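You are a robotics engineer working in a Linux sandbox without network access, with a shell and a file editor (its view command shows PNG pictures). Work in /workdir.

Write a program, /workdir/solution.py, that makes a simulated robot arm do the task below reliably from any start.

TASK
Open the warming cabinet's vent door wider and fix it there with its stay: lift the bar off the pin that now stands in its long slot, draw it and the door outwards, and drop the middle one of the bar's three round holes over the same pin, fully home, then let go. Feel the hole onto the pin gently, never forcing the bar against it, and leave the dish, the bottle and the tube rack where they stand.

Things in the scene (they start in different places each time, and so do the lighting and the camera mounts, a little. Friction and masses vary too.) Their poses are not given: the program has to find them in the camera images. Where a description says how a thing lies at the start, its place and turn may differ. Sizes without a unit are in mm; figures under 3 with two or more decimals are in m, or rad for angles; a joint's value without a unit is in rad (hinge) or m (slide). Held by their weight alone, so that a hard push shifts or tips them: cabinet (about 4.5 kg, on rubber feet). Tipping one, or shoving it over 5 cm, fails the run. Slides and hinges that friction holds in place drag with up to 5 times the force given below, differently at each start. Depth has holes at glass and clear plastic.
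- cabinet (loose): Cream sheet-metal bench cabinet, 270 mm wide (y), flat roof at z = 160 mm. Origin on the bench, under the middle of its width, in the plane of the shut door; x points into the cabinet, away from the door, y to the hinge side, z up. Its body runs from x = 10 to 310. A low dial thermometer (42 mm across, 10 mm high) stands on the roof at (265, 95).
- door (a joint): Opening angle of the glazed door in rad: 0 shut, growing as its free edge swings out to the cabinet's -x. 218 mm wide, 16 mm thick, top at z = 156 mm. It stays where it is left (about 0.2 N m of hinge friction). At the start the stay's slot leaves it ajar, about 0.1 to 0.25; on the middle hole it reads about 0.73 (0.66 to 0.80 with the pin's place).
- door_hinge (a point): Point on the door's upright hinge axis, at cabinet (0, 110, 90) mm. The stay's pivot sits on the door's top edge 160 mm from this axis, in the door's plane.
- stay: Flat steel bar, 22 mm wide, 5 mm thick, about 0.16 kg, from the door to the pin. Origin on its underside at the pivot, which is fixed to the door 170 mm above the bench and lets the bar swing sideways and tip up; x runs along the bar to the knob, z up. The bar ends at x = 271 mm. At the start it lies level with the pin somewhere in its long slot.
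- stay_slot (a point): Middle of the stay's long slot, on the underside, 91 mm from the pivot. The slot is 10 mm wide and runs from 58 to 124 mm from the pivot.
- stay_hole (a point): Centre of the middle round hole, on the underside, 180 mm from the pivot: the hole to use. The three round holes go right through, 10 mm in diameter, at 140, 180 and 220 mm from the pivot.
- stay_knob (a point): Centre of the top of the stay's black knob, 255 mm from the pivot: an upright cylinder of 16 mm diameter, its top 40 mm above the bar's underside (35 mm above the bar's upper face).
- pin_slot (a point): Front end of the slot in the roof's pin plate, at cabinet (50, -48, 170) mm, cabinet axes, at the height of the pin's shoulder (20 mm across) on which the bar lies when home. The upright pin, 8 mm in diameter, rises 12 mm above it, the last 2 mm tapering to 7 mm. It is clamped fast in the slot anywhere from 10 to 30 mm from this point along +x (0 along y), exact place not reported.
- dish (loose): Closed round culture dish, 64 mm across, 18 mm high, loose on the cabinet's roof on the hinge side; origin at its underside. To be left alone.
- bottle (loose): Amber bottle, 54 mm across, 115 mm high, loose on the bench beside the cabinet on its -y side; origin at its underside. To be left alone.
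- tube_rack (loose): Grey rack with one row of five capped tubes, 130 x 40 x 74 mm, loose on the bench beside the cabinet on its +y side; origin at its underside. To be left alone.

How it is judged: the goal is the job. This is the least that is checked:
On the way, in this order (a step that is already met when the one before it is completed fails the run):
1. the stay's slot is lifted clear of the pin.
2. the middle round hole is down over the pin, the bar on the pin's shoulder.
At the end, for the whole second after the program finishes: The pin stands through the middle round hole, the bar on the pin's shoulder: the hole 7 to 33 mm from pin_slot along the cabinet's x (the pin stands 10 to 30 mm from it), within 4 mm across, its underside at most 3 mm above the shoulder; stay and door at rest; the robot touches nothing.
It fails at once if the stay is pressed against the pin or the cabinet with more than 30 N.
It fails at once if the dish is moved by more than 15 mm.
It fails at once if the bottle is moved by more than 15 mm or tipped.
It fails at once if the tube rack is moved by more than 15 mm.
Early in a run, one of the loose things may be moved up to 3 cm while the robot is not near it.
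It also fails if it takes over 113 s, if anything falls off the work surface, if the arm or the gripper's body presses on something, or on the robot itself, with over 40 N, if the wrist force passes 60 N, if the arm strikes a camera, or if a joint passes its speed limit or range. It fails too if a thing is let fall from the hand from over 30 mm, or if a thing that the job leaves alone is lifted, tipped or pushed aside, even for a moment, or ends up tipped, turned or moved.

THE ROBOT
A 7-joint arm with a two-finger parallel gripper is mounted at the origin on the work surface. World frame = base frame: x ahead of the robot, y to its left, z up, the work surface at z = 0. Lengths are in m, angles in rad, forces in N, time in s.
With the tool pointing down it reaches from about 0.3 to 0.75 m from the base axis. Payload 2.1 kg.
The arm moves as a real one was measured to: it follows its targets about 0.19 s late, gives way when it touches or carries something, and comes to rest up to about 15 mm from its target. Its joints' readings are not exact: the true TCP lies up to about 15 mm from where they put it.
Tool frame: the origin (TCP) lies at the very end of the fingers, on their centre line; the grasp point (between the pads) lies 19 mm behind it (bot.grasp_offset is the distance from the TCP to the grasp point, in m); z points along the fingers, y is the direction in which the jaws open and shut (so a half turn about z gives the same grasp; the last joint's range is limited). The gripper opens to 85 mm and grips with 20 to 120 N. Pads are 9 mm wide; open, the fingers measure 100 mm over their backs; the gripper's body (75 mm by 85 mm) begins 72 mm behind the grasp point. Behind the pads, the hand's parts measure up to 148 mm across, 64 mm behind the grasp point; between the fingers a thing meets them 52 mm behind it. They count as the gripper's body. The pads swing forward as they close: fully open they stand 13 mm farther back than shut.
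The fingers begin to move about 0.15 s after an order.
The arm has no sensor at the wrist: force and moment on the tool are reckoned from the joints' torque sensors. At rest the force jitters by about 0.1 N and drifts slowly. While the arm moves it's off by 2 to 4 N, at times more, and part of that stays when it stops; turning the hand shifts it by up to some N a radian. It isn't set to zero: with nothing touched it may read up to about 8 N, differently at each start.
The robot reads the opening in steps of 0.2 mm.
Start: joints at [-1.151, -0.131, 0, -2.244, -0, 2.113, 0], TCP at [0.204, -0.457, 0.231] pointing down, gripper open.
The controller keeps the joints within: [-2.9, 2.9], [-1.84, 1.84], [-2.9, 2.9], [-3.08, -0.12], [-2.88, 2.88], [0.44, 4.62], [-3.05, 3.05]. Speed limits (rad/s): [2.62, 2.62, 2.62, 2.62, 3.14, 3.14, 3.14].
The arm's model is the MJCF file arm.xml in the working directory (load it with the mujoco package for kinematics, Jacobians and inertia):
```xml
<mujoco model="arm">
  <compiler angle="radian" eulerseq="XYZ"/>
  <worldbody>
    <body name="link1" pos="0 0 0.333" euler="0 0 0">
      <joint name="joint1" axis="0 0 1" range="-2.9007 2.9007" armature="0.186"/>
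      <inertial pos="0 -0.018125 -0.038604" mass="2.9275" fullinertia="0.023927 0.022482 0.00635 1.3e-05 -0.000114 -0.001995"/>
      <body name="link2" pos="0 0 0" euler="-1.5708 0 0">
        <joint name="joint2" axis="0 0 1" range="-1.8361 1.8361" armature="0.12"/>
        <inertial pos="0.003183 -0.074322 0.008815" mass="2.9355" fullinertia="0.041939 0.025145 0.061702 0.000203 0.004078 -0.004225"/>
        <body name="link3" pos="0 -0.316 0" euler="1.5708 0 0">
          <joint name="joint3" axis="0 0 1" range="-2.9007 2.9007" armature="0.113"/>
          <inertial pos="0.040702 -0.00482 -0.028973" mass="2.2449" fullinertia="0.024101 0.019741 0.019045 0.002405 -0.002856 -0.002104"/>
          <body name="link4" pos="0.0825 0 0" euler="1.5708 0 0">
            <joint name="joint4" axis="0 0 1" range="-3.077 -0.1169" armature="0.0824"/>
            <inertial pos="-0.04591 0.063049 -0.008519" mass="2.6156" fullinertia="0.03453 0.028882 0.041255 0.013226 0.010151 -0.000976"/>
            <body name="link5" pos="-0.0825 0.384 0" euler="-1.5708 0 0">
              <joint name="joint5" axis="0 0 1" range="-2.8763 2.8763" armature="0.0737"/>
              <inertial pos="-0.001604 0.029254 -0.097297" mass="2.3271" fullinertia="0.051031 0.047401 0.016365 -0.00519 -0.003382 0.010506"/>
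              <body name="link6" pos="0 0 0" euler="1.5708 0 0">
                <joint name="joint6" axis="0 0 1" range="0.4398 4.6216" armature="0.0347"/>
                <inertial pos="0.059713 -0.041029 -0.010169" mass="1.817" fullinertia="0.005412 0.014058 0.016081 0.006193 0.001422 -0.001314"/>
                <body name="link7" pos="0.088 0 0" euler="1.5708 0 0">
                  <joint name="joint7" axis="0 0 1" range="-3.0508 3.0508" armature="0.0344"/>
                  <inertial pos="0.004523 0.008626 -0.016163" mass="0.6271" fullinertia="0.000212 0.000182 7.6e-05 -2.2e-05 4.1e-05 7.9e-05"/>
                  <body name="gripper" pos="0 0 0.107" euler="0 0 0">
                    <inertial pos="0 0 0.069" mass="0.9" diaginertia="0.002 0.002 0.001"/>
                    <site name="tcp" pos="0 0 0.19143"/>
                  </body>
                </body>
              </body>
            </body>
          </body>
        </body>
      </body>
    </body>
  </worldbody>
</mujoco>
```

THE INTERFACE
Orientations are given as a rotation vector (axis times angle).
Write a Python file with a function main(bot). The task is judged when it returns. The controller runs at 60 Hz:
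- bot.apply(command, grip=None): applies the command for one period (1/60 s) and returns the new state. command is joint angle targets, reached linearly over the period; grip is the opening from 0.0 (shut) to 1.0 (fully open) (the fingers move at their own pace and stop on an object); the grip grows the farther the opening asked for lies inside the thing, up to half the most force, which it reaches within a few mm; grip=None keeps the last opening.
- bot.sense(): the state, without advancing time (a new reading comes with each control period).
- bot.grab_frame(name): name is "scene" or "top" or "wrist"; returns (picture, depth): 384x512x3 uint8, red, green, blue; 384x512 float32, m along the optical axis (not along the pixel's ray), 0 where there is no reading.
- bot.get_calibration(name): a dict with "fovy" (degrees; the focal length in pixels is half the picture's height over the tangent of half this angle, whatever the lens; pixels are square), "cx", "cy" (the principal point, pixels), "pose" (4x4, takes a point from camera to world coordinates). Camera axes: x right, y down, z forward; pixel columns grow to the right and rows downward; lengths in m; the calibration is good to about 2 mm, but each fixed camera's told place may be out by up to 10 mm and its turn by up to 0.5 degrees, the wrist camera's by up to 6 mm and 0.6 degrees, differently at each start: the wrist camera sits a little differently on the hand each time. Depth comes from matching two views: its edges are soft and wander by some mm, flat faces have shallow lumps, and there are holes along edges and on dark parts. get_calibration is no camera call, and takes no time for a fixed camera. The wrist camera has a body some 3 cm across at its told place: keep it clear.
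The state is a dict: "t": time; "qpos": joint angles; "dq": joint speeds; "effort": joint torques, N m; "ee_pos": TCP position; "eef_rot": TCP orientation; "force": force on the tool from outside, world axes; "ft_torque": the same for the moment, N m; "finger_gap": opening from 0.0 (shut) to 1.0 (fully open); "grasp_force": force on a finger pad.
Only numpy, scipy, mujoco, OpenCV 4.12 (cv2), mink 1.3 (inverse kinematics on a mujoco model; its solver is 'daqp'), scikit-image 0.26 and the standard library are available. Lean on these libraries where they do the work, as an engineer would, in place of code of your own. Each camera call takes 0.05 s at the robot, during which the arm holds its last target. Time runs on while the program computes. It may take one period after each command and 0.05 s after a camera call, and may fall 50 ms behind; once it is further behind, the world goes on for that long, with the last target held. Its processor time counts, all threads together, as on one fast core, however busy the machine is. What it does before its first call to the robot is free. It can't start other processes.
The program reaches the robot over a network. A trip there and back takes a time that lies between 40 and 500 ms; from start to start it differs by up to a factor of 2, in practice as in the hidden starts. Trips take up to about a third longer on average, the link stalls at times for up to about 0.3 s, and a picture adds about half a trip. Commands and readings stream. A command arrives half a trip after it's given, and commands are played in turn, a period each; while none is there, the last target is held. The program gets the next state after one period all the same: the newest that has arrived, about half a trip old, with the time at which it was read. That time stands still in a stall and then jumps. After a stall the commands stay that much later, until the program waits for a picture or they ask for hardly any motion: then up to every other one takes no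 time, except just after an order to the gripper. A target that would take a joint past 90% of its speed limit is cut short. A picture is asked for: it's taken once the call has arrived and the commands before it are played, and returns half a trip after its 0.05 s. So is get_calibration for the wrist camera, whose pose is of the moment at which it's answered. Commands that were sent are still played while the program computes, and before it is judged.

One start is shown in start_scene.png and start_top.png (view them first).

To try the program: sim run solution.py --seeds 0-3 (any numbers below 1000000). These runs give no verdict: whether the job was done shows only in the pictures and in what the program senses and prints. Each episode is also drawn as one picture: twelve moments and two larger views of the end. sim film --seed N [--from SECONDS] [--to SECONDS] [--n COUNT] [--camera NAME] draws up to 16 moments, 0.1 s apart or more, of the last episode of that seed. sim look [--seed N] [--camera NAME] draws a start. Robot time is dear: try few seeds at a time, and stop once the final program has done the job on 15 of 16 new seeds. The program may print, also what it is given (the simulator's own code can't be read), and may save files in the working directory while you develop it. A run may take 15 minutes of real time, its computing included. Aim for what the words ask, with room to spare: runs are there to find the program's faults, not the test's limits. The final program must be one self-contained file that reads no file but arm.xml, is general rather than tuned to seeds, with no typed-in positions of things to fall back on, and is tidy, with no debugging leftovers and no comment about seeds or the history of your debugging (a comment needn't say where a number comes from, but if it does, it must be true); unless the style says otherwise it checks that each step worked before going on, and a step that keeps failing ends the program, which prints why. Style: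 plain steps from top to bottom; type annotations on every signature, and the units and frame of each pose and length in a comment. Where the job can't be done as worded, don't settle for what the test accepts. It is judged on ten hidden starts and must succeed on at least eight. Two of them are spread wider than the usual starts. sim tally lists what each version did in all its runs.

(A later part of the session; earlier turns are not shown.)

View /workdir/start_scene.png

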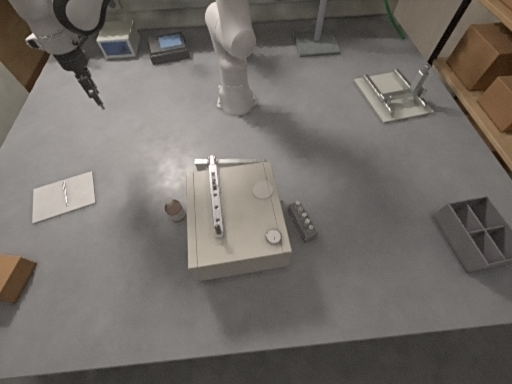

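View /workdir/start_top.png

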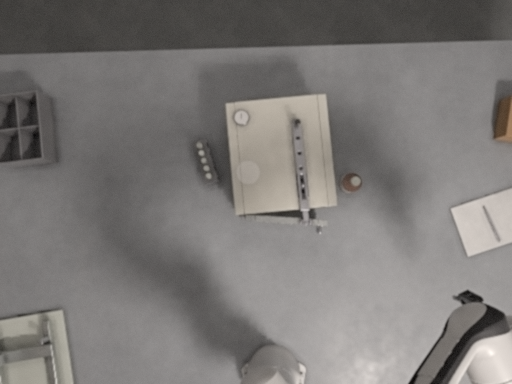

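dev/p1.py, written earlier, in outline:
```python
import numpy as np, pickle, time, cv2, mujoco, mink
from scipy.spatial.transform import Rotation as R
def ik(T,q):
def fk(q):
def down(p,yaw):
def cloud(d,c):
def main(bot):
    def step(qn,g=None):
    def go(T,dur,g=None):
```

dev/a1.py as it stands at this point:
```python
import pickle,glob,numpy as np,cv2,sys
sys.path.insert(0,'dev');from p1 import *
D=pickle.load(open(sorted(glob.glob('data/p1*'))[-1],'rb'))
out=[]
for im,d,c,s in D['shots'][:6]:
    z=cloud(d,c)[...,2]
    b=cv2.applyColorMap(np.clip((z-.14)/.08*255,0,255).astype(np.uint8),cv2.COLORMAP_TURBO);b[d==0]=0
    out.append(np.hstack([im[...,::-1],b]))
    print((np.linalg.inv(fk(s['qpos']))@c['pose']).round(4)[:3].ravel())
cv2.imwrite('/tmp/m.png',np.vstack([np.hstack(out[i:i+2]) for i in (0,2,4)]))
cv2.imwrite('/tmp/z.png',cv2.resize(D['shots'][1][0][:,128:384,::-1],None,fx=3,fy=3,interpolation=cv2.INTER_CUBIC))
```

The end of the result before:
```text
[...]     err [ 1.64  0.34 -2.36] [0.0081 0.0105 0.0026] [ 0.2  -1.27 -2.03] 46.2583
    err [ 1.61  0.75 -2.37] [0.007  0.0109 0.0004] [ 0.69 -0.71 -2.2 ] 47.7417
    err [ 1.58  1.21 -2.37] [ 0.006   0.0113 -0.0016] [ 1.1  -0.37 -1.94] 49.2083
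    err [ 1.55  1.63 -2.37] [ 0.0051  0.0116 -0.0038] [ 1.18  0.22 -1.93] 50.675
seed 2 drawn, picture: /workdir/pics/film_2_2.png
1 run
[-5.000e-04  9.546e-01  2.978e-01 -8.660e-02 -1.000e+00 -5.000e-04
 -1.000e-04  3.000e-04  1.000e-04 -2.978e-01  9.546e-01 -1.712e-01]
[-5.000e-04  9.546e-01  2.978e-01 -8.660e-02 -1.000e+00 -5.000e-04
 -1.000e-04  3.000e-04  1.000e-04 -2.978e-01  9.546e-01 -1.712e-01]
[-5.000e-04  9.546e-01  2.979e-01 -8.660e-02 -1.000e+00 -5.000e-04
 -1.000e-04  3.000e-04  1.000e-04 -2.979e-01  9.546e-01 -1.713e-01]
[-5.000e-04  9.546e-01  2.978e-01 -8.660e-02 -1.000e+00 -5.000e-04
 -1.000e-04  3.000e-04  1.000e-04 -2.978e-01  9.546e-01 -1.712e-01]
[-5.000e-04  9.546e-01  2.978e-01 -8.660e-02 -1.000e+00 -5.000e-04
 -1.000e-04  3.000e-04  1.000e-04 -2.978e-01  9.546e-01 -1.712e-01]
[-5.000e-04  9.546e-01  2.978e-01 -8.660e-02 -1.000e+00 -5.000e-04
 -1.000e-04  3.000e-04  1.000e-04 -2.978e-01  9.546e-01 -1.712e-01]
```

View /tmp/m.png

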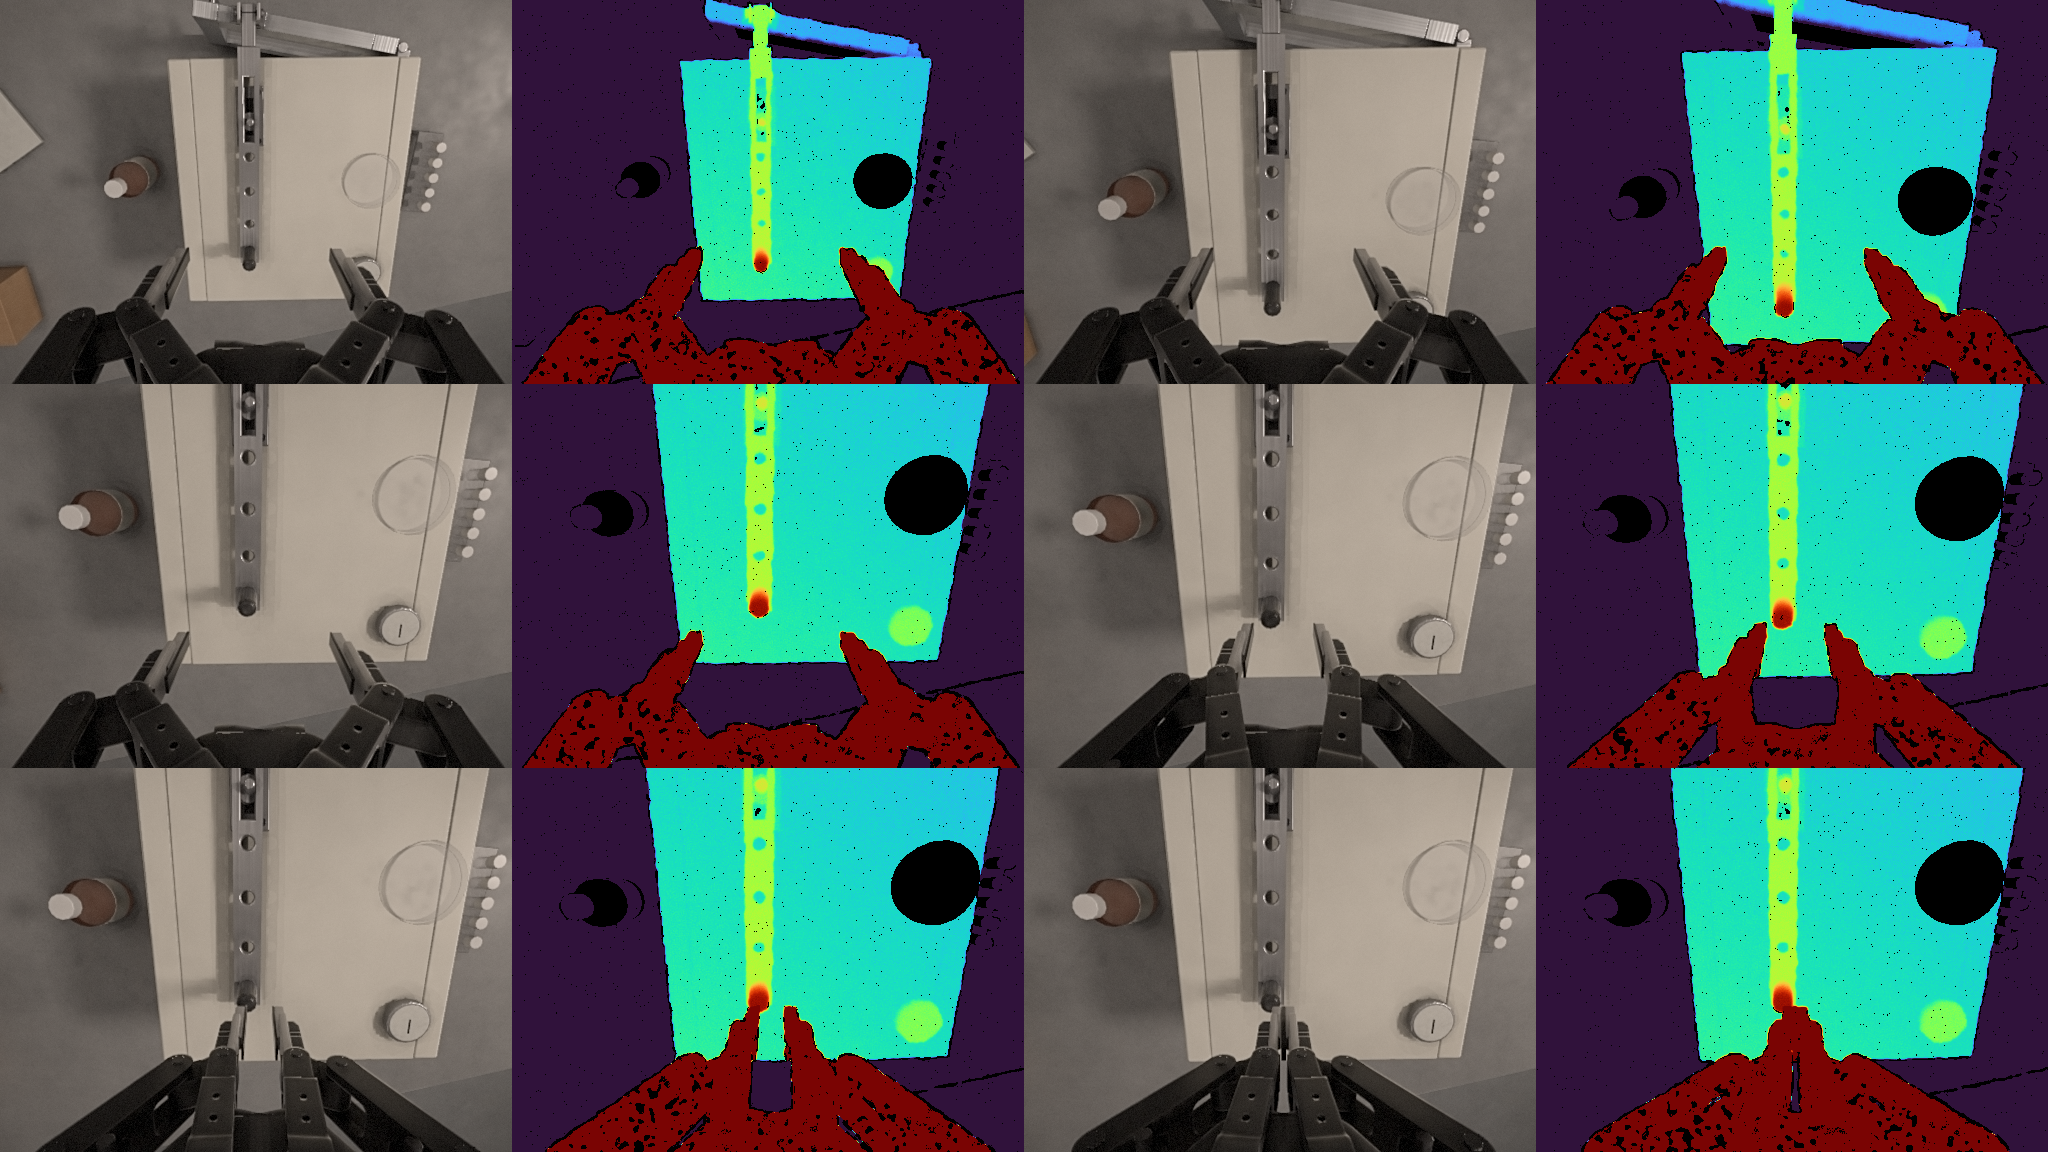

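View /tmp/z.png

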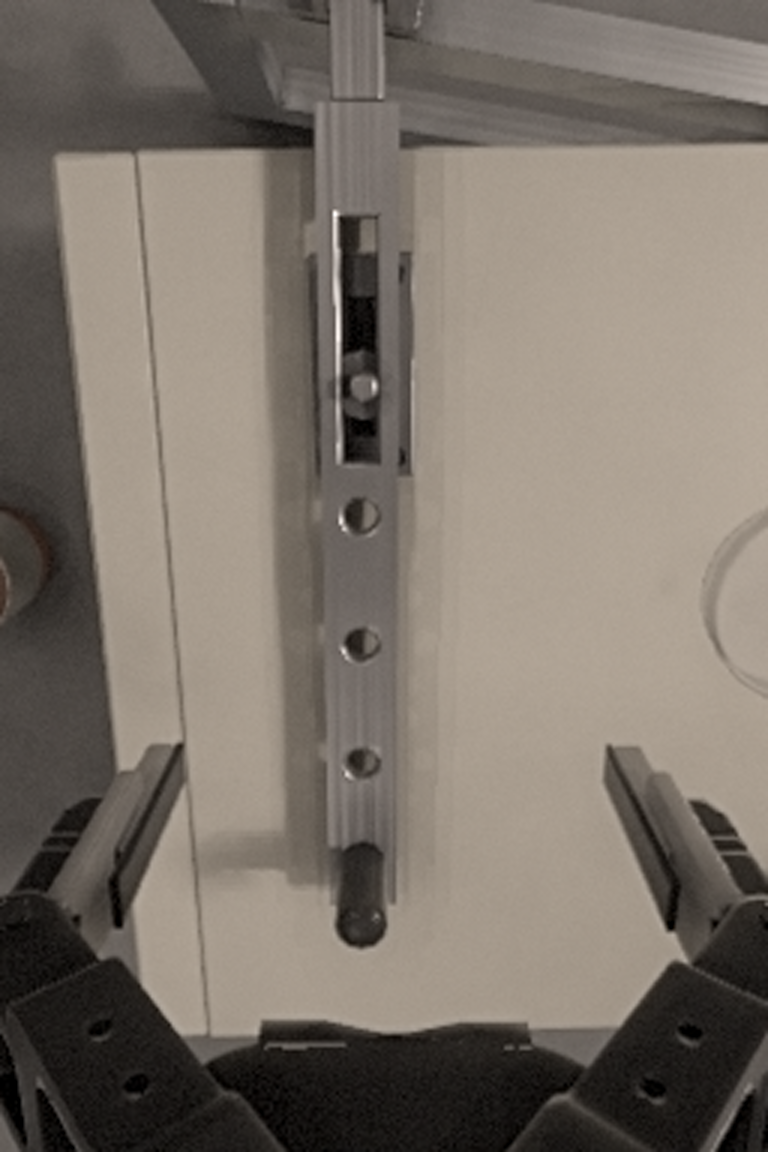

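```bash
cd /workdir; cat > dev/p2.py <<'E'
import numpy as np, pickle, time, cv2, mujoco, mink
E
sed -n '2,21p' dev/p1.py | sed '/^def main/,$d' >> dev/p2.py
cat >> dev/p2.py <<'E'
def main(bot):
    LOG=[];D={'log':LOG,'marks':[]}
    q=bot.sense()['qpos'].copy()
    def step(qn,g=None):
        s=bot.apply(qn,g);LOG.append((qn.copy(),s));return s
    def go(T,dur,hold=40):
        nonlocal q
        q1=ik(T,q);n=int(dur*60)
        for i in range(1,n+1):
            a=i/n;a=a**3*(10-15*a+6*a*a);step(q+(q1-q)*a)
        q=q1
        for i in range(hold):s=step(q)
    go(down([.204,-.457,.33],-1.151),.7,0)
    go(down([.58,-.1,.30],-.2),2.5)
    for j in range(7):
        D['marks'].append(len(LOG))
        for i in range(180):
            qq=q.copy();qq[j]+=.035*np.sin(2*np.pi*i/180);step(qq)
    for f in (2,4,7.5):
        go(down([.55,-.08,.32],-.1),.6,0);go(down([.58,-.1,.30],-.2),.8)
        D['marks'].append(len(LOG))
        for i in range(150):
            step(q+np.array([.006,.006,.006,.008,.015,.015,.025])*min(1,i/10,(150-i)/90)*np.sin(2*np.pi*f*i/60))
        for i in range(40):s=step(q)
        print(f,(s['qpos']-q).round(4),(fk(s['qpos'])-fk(q))[:3,3]*1e3)
    pickle.dump(D,open(f'data/p2_{int(time.time()*1000)}.pkl','wb'))
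E
sim run dev/p2.py --seeds 3; python -c "import matplotlib"
```

```text
seed 3: ran (42.03 s, 0.05 s of it while the program computed)
  peaks (forces smoothed over 0.04 s; joint_speed as a share of its limit): {'wrist_N': 1.69, 'joint_speed': 0.28}
  printed:
    2 [-0.0008 -0.0031  0.0002 -0.0088 -0.0017  0.0033  0.0021] [-2.03662887 -0.40677771 -2.11287586]
    4 [-0.0008 -0.0036  0.0001 -0.0096 -0.0007  0.0032  0.0014] [-2.29493174 -0.16820013 -2.22175859]
    7.5 [-0.0006 -0.0043 -0.     -0.0107 -0.0005  0.0034  0.0009] [-2.55182455 -0.05455981 -2.30112853]
seed 3 drawn, picture: /workdir/pics/film_3_3.png
1 run
Traceback (most recent call last):
  File "<string>", line 1, in <module>
    import matplotlib
ModuleNotFoundError: No module named 'matplotlib'
```

```bash
cd /workdir; cat > dev/plot.py <<'E'
import numpy as np,cv2
COL=[(0,0,220),(0,150,0),(220,0,0),(0,150,200),(180,0,180),(150,150,0),(0,0,0)]
def plot(series,title='',w=620,h=300):
    im=np.full((h,w,3),255,np.uint8)
    X=np.concatenate([s[0] for s in series]);Y=np.concatenate([s[1] for s in series])
    x0,x1,y0,y1=X.min(),X.max(),Y.min(),Y.max()+1e-9
    for k in range(6):
        y=int(h-20-k/5*(h-40));cv2.line(im,(55,y),(w-5,y),(225,)*3);cv2.putText(im,f'{y0+(y1-y0)*k/5:.3g}',(0,y+4),0,.4,(0,0,0))
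    for k in range(11):
        x=int(55+k/10*(w-60));cv2.line(im,(x,20),(x,h-20),(225,)*3);cv2.putText(im,f'{x0+(x1-x0)*k/10:.3g}',(x-15,h-5),0,.4,(0,0,0))
    for (x,y),c in zip(series,COL*3):
        p=np.c_[55+(x-x0)/(x1-x0)*(w-60),h-20-(y-y0)/(y1-y0)*(h-40)].astype(np.int32);cv2.polylines(im,[p],False,c)
    cv2.putText(im,title,(60,14),0,.5,(0,0,0));return im
def grid(ims,n):
    ims=ims+[np.full_like(ims[0],255)]*(-len(ims)%n);return np.vstack([np.hstack(ims[i:i+n]) for i in range(0,len(ims),n)])
E
cat > dev/a2.py <<'E'
import pickle,glob,numpy as np,cv2,sys
sys.path.insert(0,'dev');from p1 import *;from plot import *
D=pickle.load(open(sorted(glob.glob('data/p2*'))[-1],'rb'))
C=np.array([l[0] for l in D['log']]);g=lambda k:np.array([l[1][k] for l in D['log']])
Q,E,t,F=g('qpos'),g('effort'),g('t'),g('force');i=np.arange(len(t))/60
M=D['marks'];ims=[]
for j in range(7):
    s=slice(M[j],M[j]+210)
    ims.append(plot([(i[s],C[s,j]-C[M[0],j]),(t[s],Q[s,j]-C[M[0],j]),(t[s],(E[s,j]-E[M[j],j])/100)],f'j{j+1}'))
ims.append(plot([(i,t-i)],'t-i'))
ims.append(plot([(t,F[:,k]) for k in range(3)],'F'))
for m in M[7:]:
    s=slice(m,m+190);ims.append(plot([(t[s],Q[s,j]-C[m-1,j]) for j in range(7)],'dither'))
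cv2.imwrite('/tmp/m.png',grid(ims,3))
print(Q[M[7]-20:M[7]].std(0))
E
python dev/a2.py
```

View /tmp/m.png

```text
[5.19313341e-04 5.26343507e-03 1.01072995e-05 4.82476275e-03
 1.08425195e-05 2.77825090e-04 2.20825174e-03]
```

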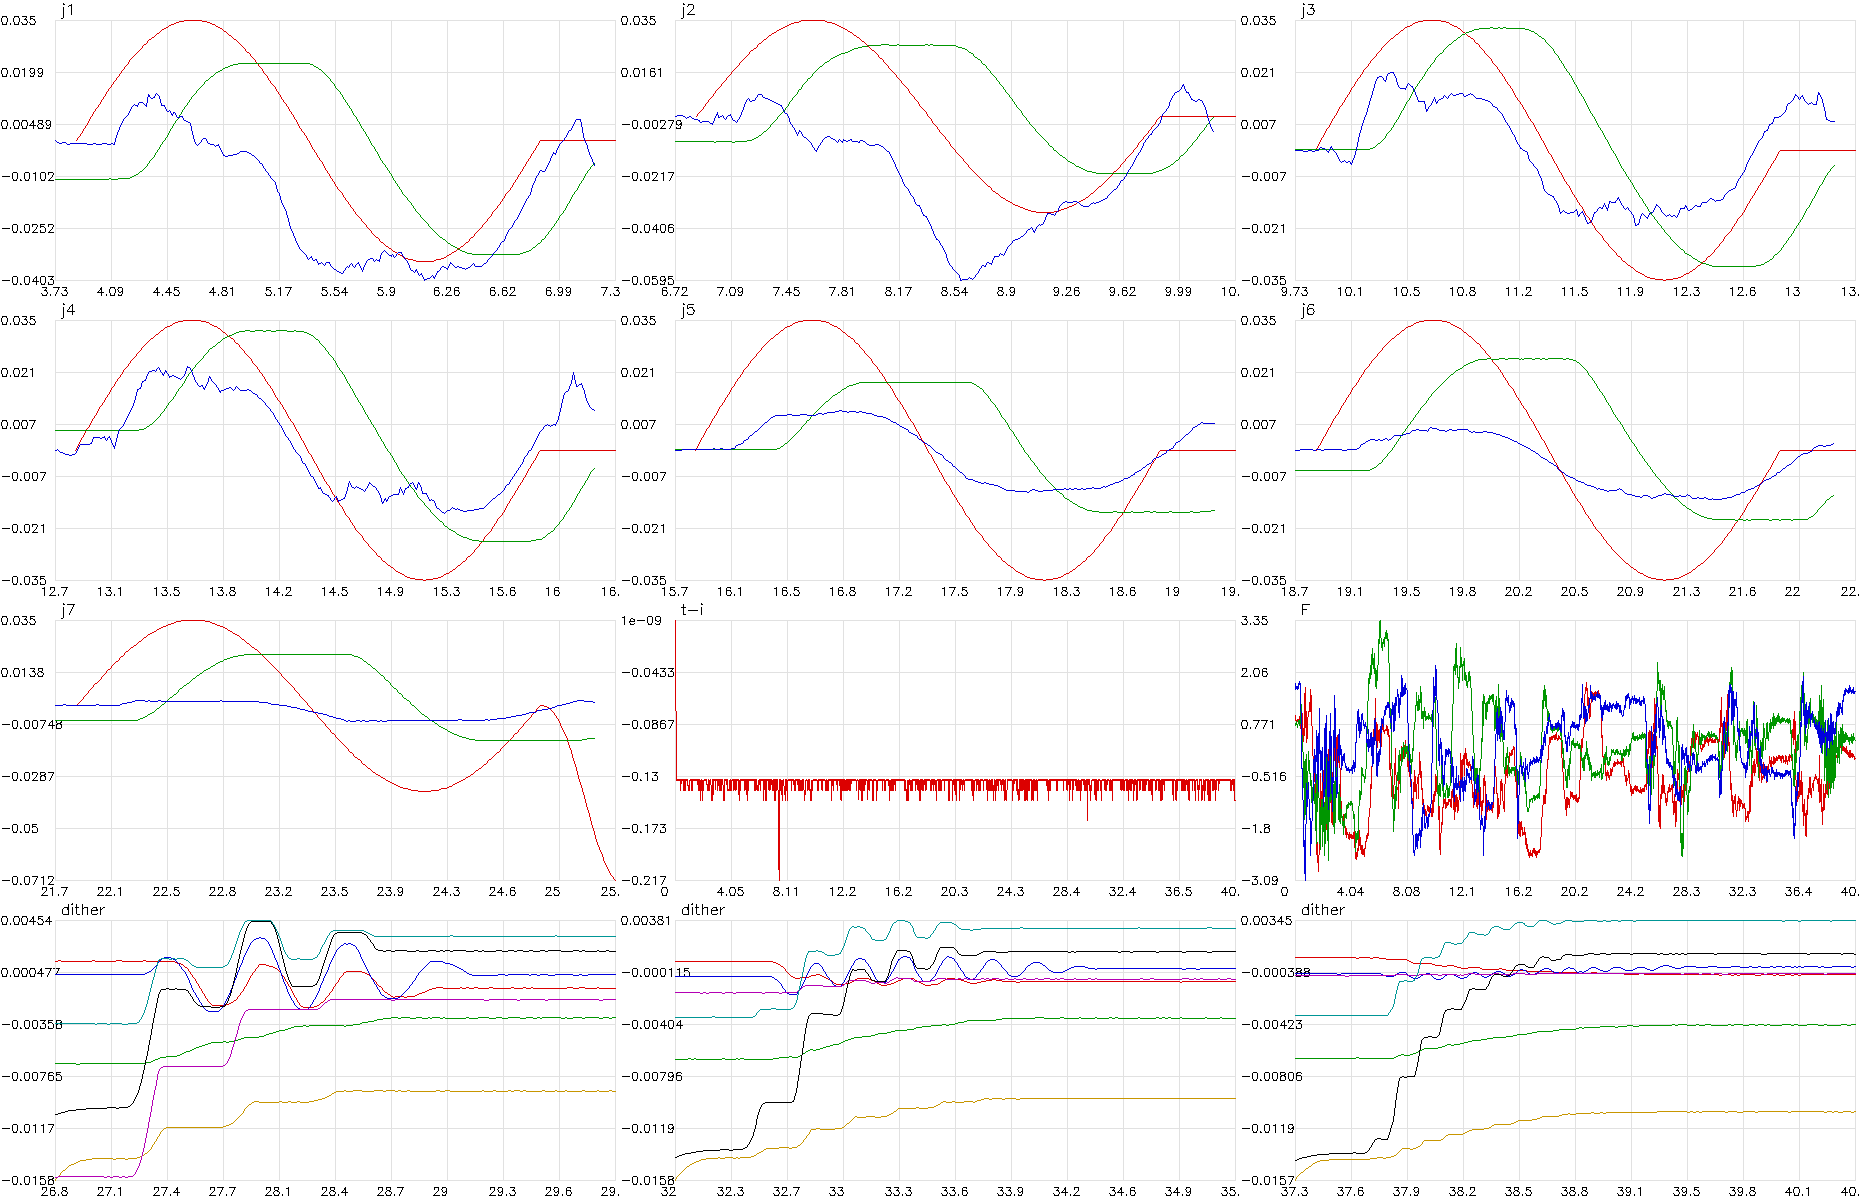

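```bash
cd /workdir; cat > dev/a3.py <<'E'
import pickle,glob,numpy as np,cv2,sys
sys.path.insert(0,'dev');from p1 import *;from plot import *
np.set_printoptions(precision=3,suppress=True,linewidth=160)
D=pickle.load(open(sorted(glob.glob('data/p2*'))[-1],'rb'))
C=np.array([l[0] for l in D['log']]);g=lambda k:np.array([l[1][k] for l in D['log']])
Q,E,t,V=g('qpos'),g('effort'),g('t'),g('dq');i=np.arange(len(t))/60
M=D['marks'];data=mujoco.MjData(model)
G=[]
for q in Q:
    data.qpos[:]=q;mujoco.mj_forward(model,data);G.append(data.qfrc_bias.copy())
G=np.array(G);s=slice(M[0],M[6]+180)
for dl in np.arange(.1,.4,.02):
    Cd=np.stack([np.interp(t-dl,i,C[:,j]) for j in range(7)],1)
    A=np.c_[Cd-Q,V,np.ones(len(t))][s];X,res,*_=np.linalg.lstsq(A,(E-G)[s],rcond=None)
    print(round(dl,2),np.sqrt(res/len(A)))
    if abs(dl-.24)<.001: print(X.T)
data.qpos[:]=Q[M[0]];mujoco.mj_forward(model,data)
for b,off in(('tcp',0),('fl',.19143)):
    Jp=np.zeros((3,7));Jr=Jp.copy();mujoco.mj_jac(model,data,Jp,Jr,data.site_xpos[0]+[0,0,off],model.nbody-1)
    print(np.diag([40,30,50,25,35,25,10])+750*Jp.T@Jp+15*Jr.T@Jr)
E
python dev/a3.py
```

```text
0.1 [0.519 0.45  0.502 0.497 0.181 0.239 0.056]
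0.12 [0.512 0.441 0.496 0.492 0.167 0.233 0.052]
0.14 [0.504 0.431 0.49  0.486 0.153 0.226 0.048]
0.16 [0.495 0.42  0.483 0.478 0.139 0.218 0.044]
0.18 [0.486 0.407 0.475 0.468 0.125 0.21  0.04 ]
0.2 [0.477 0.392 0.467 0.456 0.113 0.2   0.037]
0.22 [0.466 0.377 0.458 0.442 0.102 0.191 0.034]
0.24 [0.456 0.36  0.448 0.427 0.094 0.181 0.032]
[[130.335 -94.382 -20.471  52.191  21.298  -2.594   2.996   2.693  28.45   25.924 -10.624   6.779   4.05   -2.598  -0.567]
 [ -2.182 150.629  20.74  -56.909  19.388 -30.899 -17.577   4.674  -4.22   -2.066 -12.657 -13.223   2.986   7.023  -0.146]
 [ 88.034 -93.228  27.617  51.029  22.188  -2.594   2.738   8.588  28.075  18.772 -10.385   6.44    3.984  -2.502  -0.548]
 [  3.641 -85.664 -53.423  83.001 -23.304  55.562  17.565  -3.03   -3.618   7.434   4.864  15.215  -5.661  -7.144   0.117]
 [  2.767 -20.558 -17.349  12.455  53.713  -1.174   7.062   3.451   6.199   6.577  -2.845  -4.993   0.895  -1.167  -0.103]
 [  0.088 -20.836 -28.681  20.439  -8.703  58.354   5.257  -0.096  -0.192   4.299   2.42    5.345  -6.583  -2.193   0.062]
 [-10.562   5.97   -2.909  -3.118   4.158  -0.145  23.509   0.417  -1.785  -0.7     0.591  -1.229  -0.284  -3.14    0.08 ]]
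0.26 [0.444 0.345 0.437 0.413 0.088 0.173 0.031]
0.28 [0.431 0.334 0.423 0.4   0.085 0.166 0.032]
0.3 [0.416 0.327 0.407 0.391 0.085 0.161 0.033]
0.32 [0.402 0.326 0.391 0.384 0.086 0.157 0.035]
0.34 [0.393 0.331 0.379 0.382 0.091 0.156 0.038]
0.36 [0.389 0.339 0.372 0.382 0.097 0.156 0.041]
0.38 [0.388 0.349 0.369 0.384 0.106 0.157 0.044]
0.4 [0.389 0.36  0.368 0.388 0.115 0.159 0.047]
[[ 308.812    0.189  269.203   -0.224  107.219   -0.06   -14.999]
 [   0.189  299.73    -0.056 -231.246    0.15   -59.813    0.012]
 [ 269.203   -0.056  319.688   -0.002  108.549   -0.002  -14.967]
 [  -0.224 -231.246   -0.002  297.756    0.001  122.331   -0.   ]
 [ 107.219    0.15   108.549    0.001   99.439   -0.       4.626]
 [  -0.06   -59.813   -0.002  122.331   -0.     112.603   -0.   ]
 [ -14.999    0.012  -14.967   -0.       4.626   -0.      25.   ]]
[[ 308.812   -0.828  262.61    -0.218   28.089   -0.054  -13.977]
 [  -0.828  316.963   -1.069 -204.187   -0.032  -39.175    0.031]
 [ 262.61    -1.069  306.651   -0.017   28.429   -0.015  -13.969]
 [  -0.218 -204.187   -0.017  226.403    0.07    57.399    0.02 ]
 [  28.089   -0.032   28.429    0.07    54.262    0.016    4.758]
 [  -0.054  -39.175   -0.015   57.399    0.016   54.092    0.015]
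 [ -13.977    0.031  -13.969    0.02     4.758    0.015   25.004]]
```

```bash
cd /workdir; cat > dev/a4.py <<'E'
import pickle,glob,numpy as np,cv2,sys
sys.path.insert(0,'dev');from p1 import *;from plot import *
from scipy.ndimage import map_coordinates as mc, gaussian_filter1d as g1
from scipy.optimize import least_squares
np.set_printoptions(precision=2,suppress=True,linewidth=160)
D=pickle.load(open(sorted(glob.glob('data/p1*'))[-1],'rb'))
def proj(P,c):
    f=192/np.tan(np.radians(c['fovy']/2));p=(P-c['pose'][:3,3])@c['pose'][:3,:3]
    return p[...,0]/p[...,2]*f+c['cx'],p[...,1]/p[...,2]*f+c['cy'],p[...,2]
def samp(im,P,c):
    u,v,z=proj(P,c);return cv2.remap(im.astype(np.float32),u.astype(np.float32),v.astype(np.float32),cv2.INTER_CUBIC)
T=None;ims=[];res=[]
for im,d,c,s in D['shots']:
    P=cloud(d,c);m=(d>0)&(abs(P[...,2]-.163)<.015);p=P[m]
    for th in(.01,.004,.002,.002):
        w=np.linalg.lstsq(np.c_[p[:,:2],np.ones(len(p))],p[:,2],rcond=None)[0];r=P[...,2]-P[...,:2]@w[:2]-w[2];m=(d>0)&(abs(r)<th);p=P[m]
    n=np.array([-w[0],-w[1],1]);n/=np.linalg.norm(n)
    if T is None:
        mm=cv2.morphologyEx(cv2.morphologyEx(m.astype(np.uint8),cv2.MORPH_CLOSE,np.ones((5,5))),cv2.MORPH_OPEN,np.ones((25,25)))
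        (cx,cy),wh,a=cv2.minAreaRect(P[(mm>0)&m][:,:2].astype(np.float32));print(wh,a);yaw=np.radians((a+45)%90-45);o=np.array([cx-.16*np.cos(yaw),cy-.16*np.sin(yaw),0]);x=np.array([np.cos(yaw),np.sin(yaw),0])
    else:o=T[:3,3].copy();x=T[:3,0]
    o[2]=o[:2]@w[:2]+w[2];x=x-n*(x@n);x/=np.linalg.norm(x);T=np.eye(4);T[:3,:3]=np.c_[x,np.cross(n,x),n];T[:3,3]=o
    for it in range(3):
        pts=np.array([(x,y,0) for y in(-.135,.135) for x in np.arange(.02,.3,.005)]+[(x,y,0) for x in(.01,.31) for y in np.arange(-.125,.125,.005)])
        N=np.where((abs(pts[:,1])>.13)[:,None],np.sign(pts[:,1:2])*[0,1,0],np.sign(pts[:,:1]-.1)*[1,0,0])
        off=np.arange(-.006,.006,.0001);W=(pts[:,None]+off[:,None]*N[:,None])@T[:3,:3].T+T[:3,3]
        S=samp(im,W,c).sum(-1);G=-g1(S,5,axis=1,order=1);e=off[G.argmax(1)];u,v,z=proj(W[:,20],c)
        ok=(u>8)&(u<504)&(v>8)&(v<376)&(abs(samp(d,W[:,10:11],c)[:,0]-z)<.006)
        A=np.c_[N[:,:2],N[:,1]*pts[:,0]-N[:,0]*pts[:,1],np.ones(len(N))]
        x=least_squares(lambda x:np.r_[(A@x-e)[ok],x*.01]*1e3,np.zeros(4),loss='cauchy',f_scale=.5).x
        dT=np.eye(4);dT[:3,:3]=R.from_euler('z',x[2]).as_matrix();dT[:2,3]=x[:2];T=T@dT
    print('tilt',n[:2]*1e3,'pin',(T@[.07,-.048,0,1])[:3]*1e3,'yaw',np.arctan2(T[1,0],T[0,0])*1e3,'grow',x[3]*1e3,'tcp',s['ee_pos']*1e3)
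    ims.append(plot([(np.arange(len(e))[ok],e[ok].clip(-.002,.002)*1e3)]))
    b=cv2.applyColorMap(np.clip((r+.002)/.004*255,0,255).astype(np.uint8),cv2.COLORMAP_TURBO);ims.append(cv2.resize(b,(620,300)))
    X,Y=np.meshgrid(np.arange(-.04,.26,.00025),np.arange(-.02,-.076,-.00025))
    W=np.stack([X,Y,X*0+.015],-1)@T[:3,:3].T+T[:3,3];a=samp(im,W,c).clip(0,255).astype(np.uint8)[...,::-1]
    hh=samp(np.where(d>0,r,0),W,c);res+=[a,cv2.applyColorMap(np.clip(hh/.025*255,0,255).astype(np.uint8),cv2.COLORMAP_TURBO)]
cv2.imwrite('/tmp/m.png',grid(ims[:12],4));cv2.imwrite('/tmp/z.png',np.vstack([res[i] for i in(0,1,2,3,6,7)]))
# fingers
ims=[]
for k in (1,3,5):
    im,d,c,s=D['shots'][k];c2=dict(c,pose=np.linalg.inv(fk(s['qpos']))@c['pose']);P=cloud(d,c2)*1e3
    p=P[(d>0)&(P[...,2]<12)&(P[...,2]>-60)&(abs(P[...,0])<30)&(abs(P[...,1])<70)]
    for a,b in((1,2),(0,2),(1,0)):
        o=np.full((500,700,3),255,np.uint8)
        for g in range(-70,70,10):cv2.line(o,(350+g*5,0),(350+g*5,500),(200,200,200) if g else (0,0,255));cv2.line(o,(0,350+g*5),(700,350+g*5),(200,200,200) if g else (0,0,255))
        for q in p:
            if b==0 and q[2]<-35:continue
            cv2.circle(o,(int(350+q[a]*5),int(350+q[b]*5)),1,(0,0,0))
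        ims.append(o)
cv2.imwrite('/tmp/f.png',grid(ims,3))
E
python dev/a4.py
```

View /tmp/m.png

View /tmp/z.png

View /tmp/f.png

```text
(0.26603373885154724, 0.2963046431541443) 75.33830261230469
tilt [-15.67  18.22] pin [ 510.63 -202.05  165.11] yaw -252.66027332527318 grow -1.163335246126101 tcp [ 579.36 -211.35  326.3 ]
tilt [-15.78  18.05] pin [ 509.94 -200.65  164.87] yaw -251.47735574857998 grow -1.4879172593213228 tcp [ 580.23 -211.54  257.85]
tilt [-15.57  18.86] pin [ 511.25 -200.48  164.27] yaw -253.5141236824043 grow -1.5690915956896598 tcp [ 656.2  -231.8   256.97]
tilt [-15.36  19.02] pin [ 511.2  -200.26  164.15] yaw -252.6458622167048 grow -1.6049400715470168 tcp [ 655.26 -231.44  239.82]
tilt [-15.55  18.97] pin [ 511.18 -200.27  164.13] yaw -252.6073918587965 grow -1.6027032094912184 tcp [ 655.28 -231.43  239.84]
tilt [-15.44  19.02] pin [ 511.24 -200.3   164.14] yaw -252.4792094602899 grow -1.5938676328984276 tcp [ 655.28 -231.43  239.84]
tilt [-15.61  18.8 ] pin [ 511.22 -200.33  164.14] yaw -251.7200911007833 grow -1.58034190871114 tcp [ 659.07 -230.29  237.63]
```

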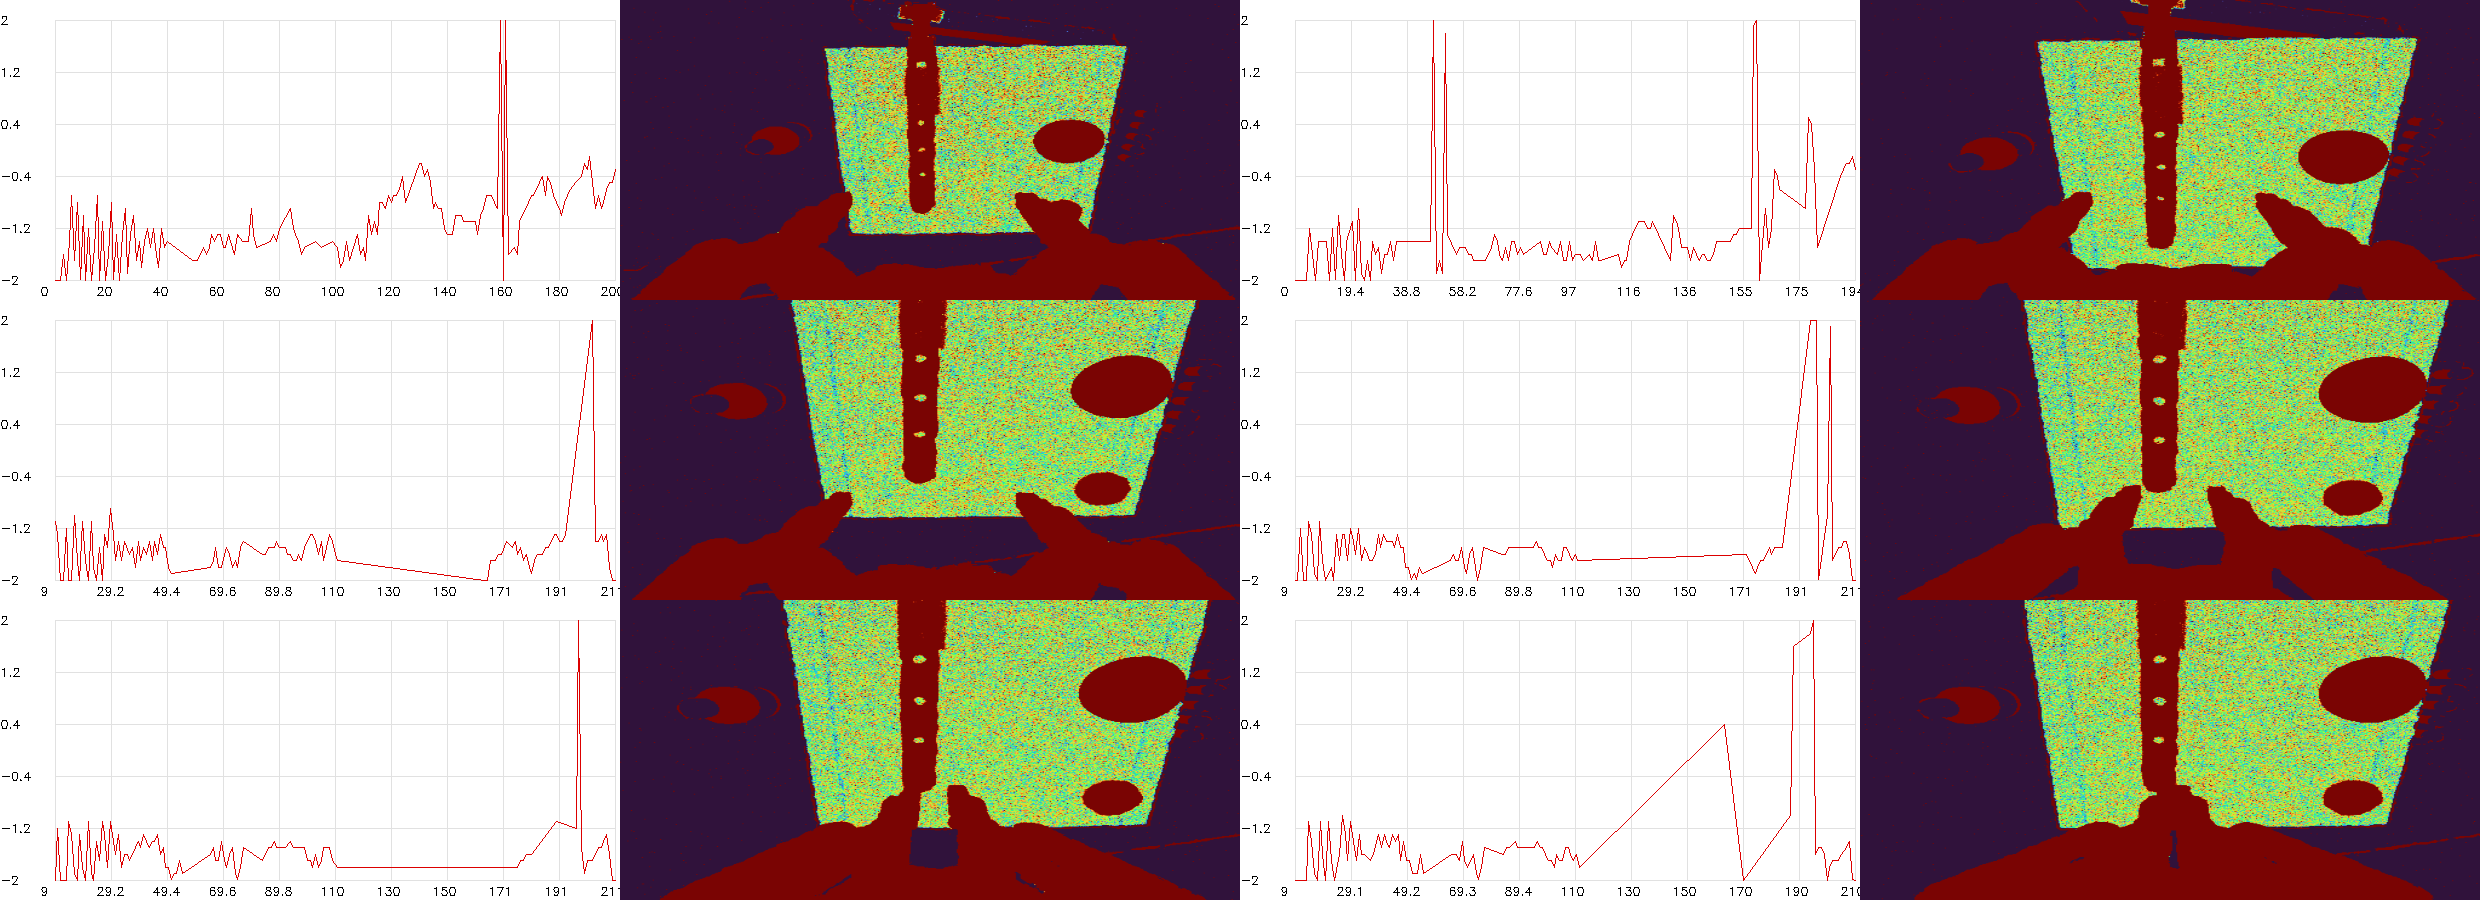

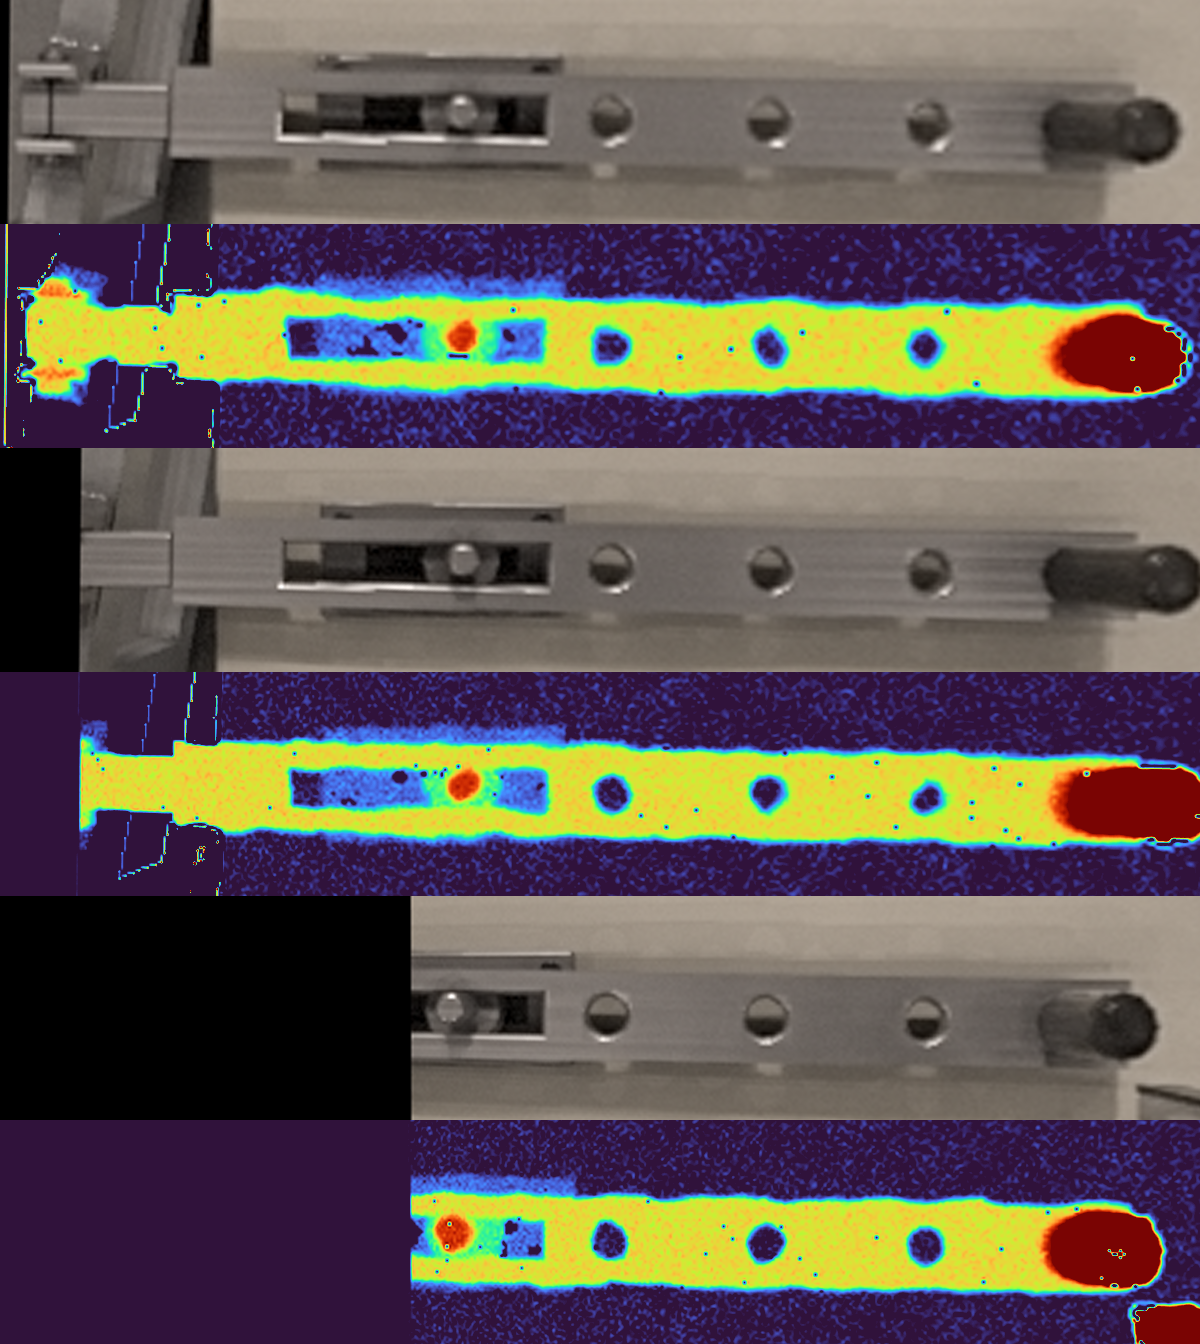

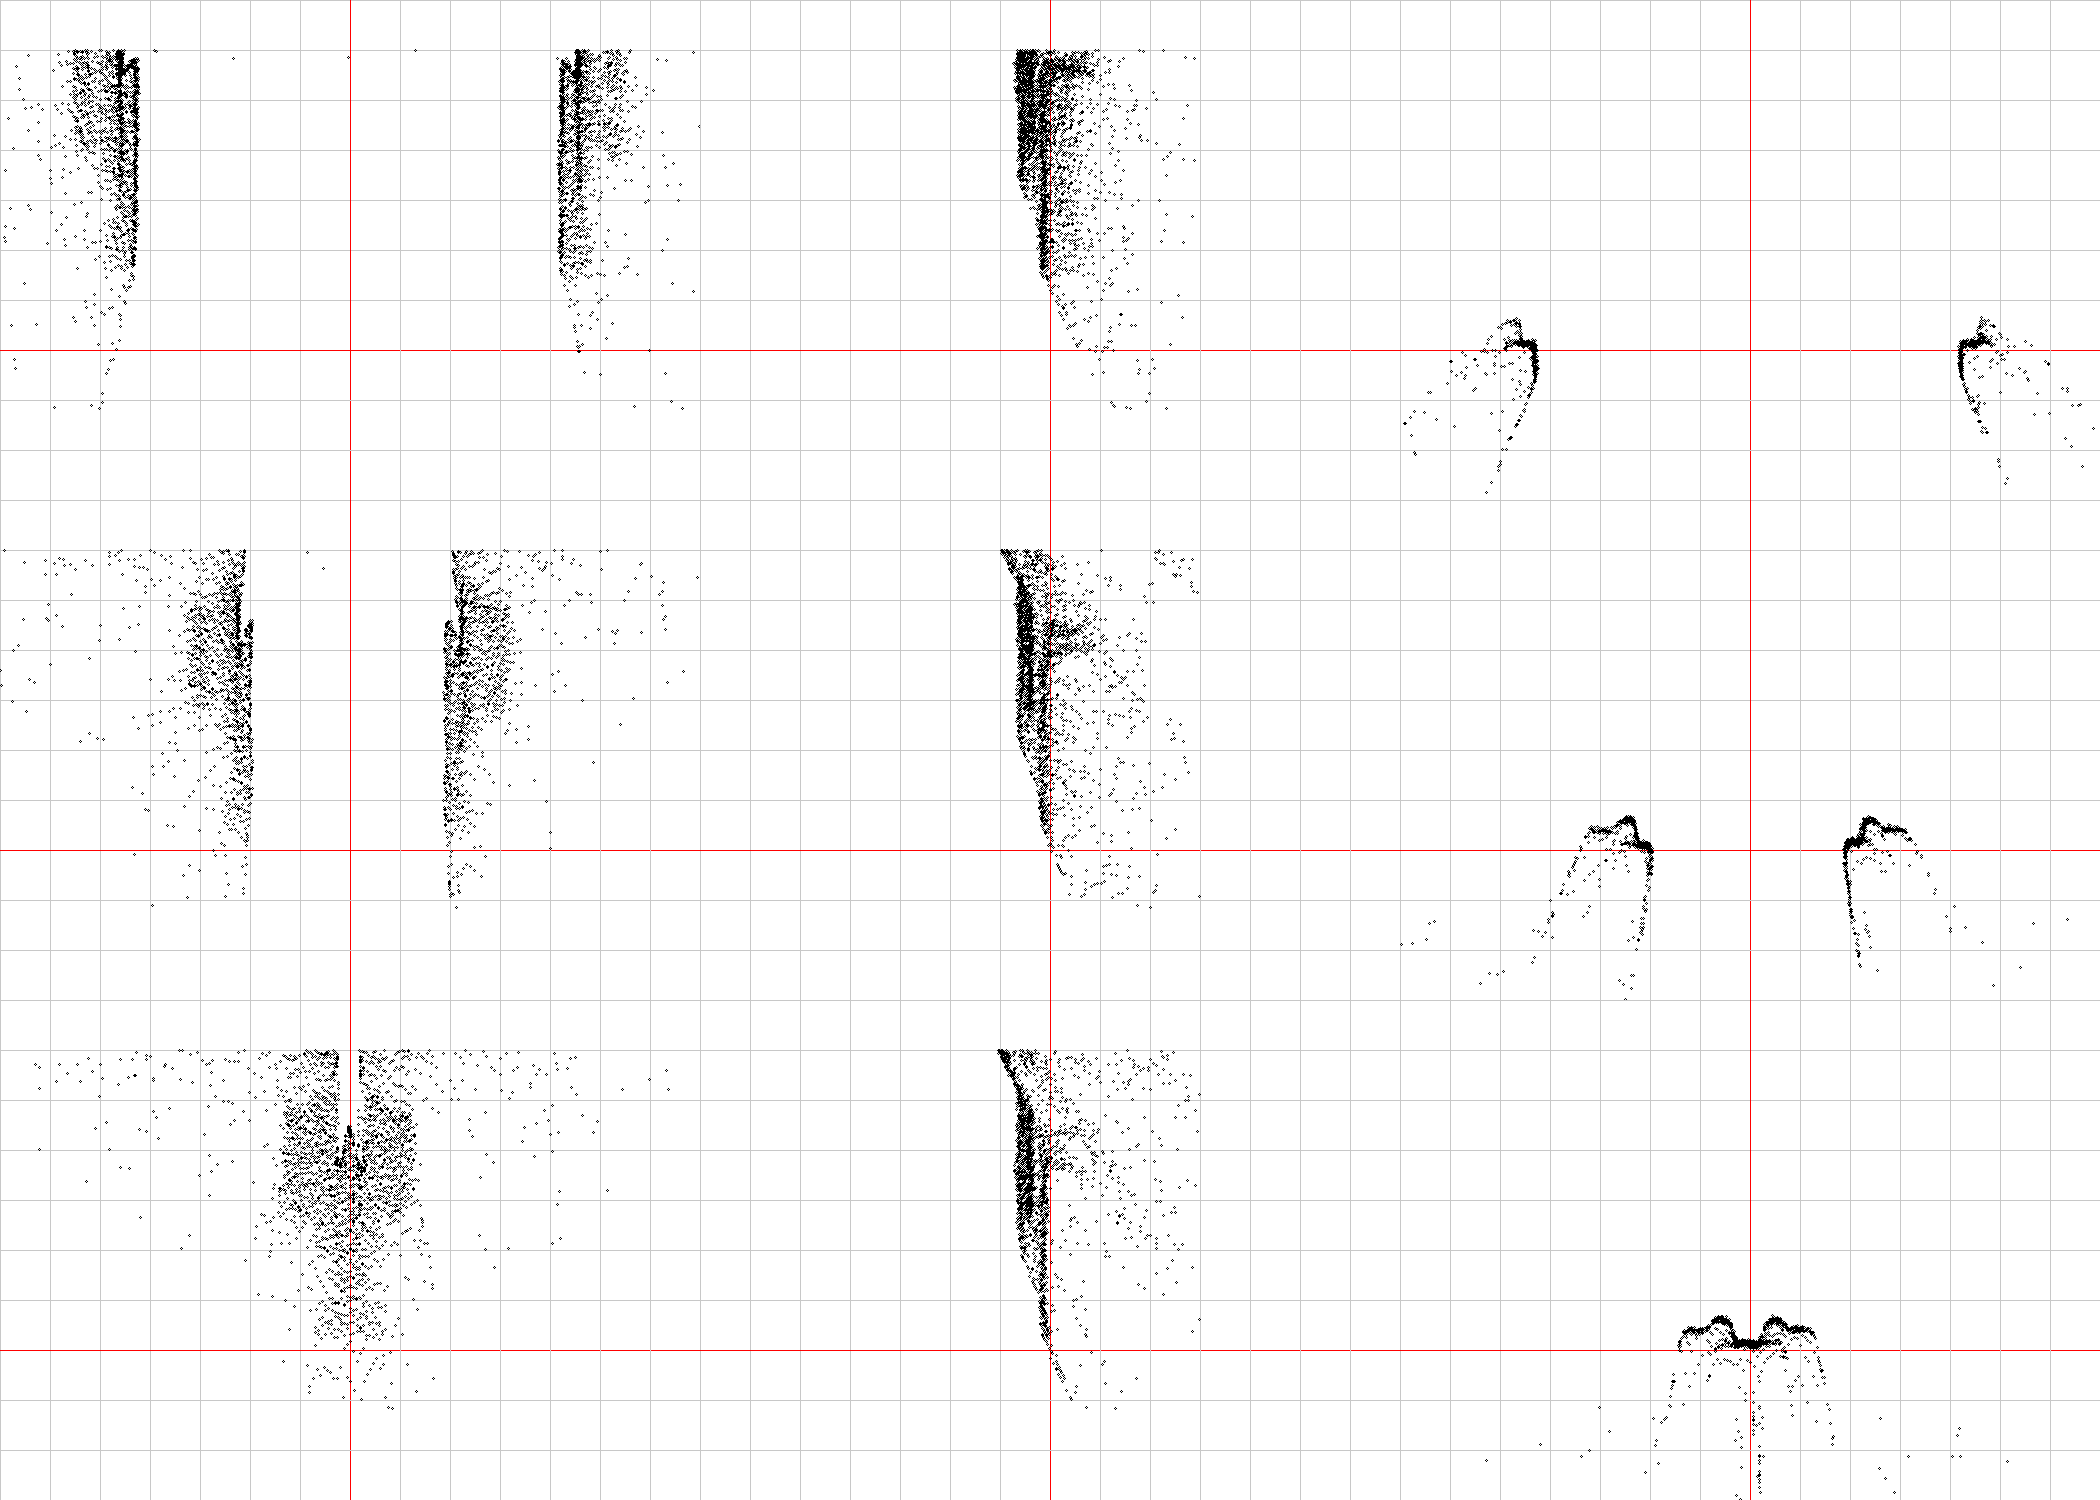

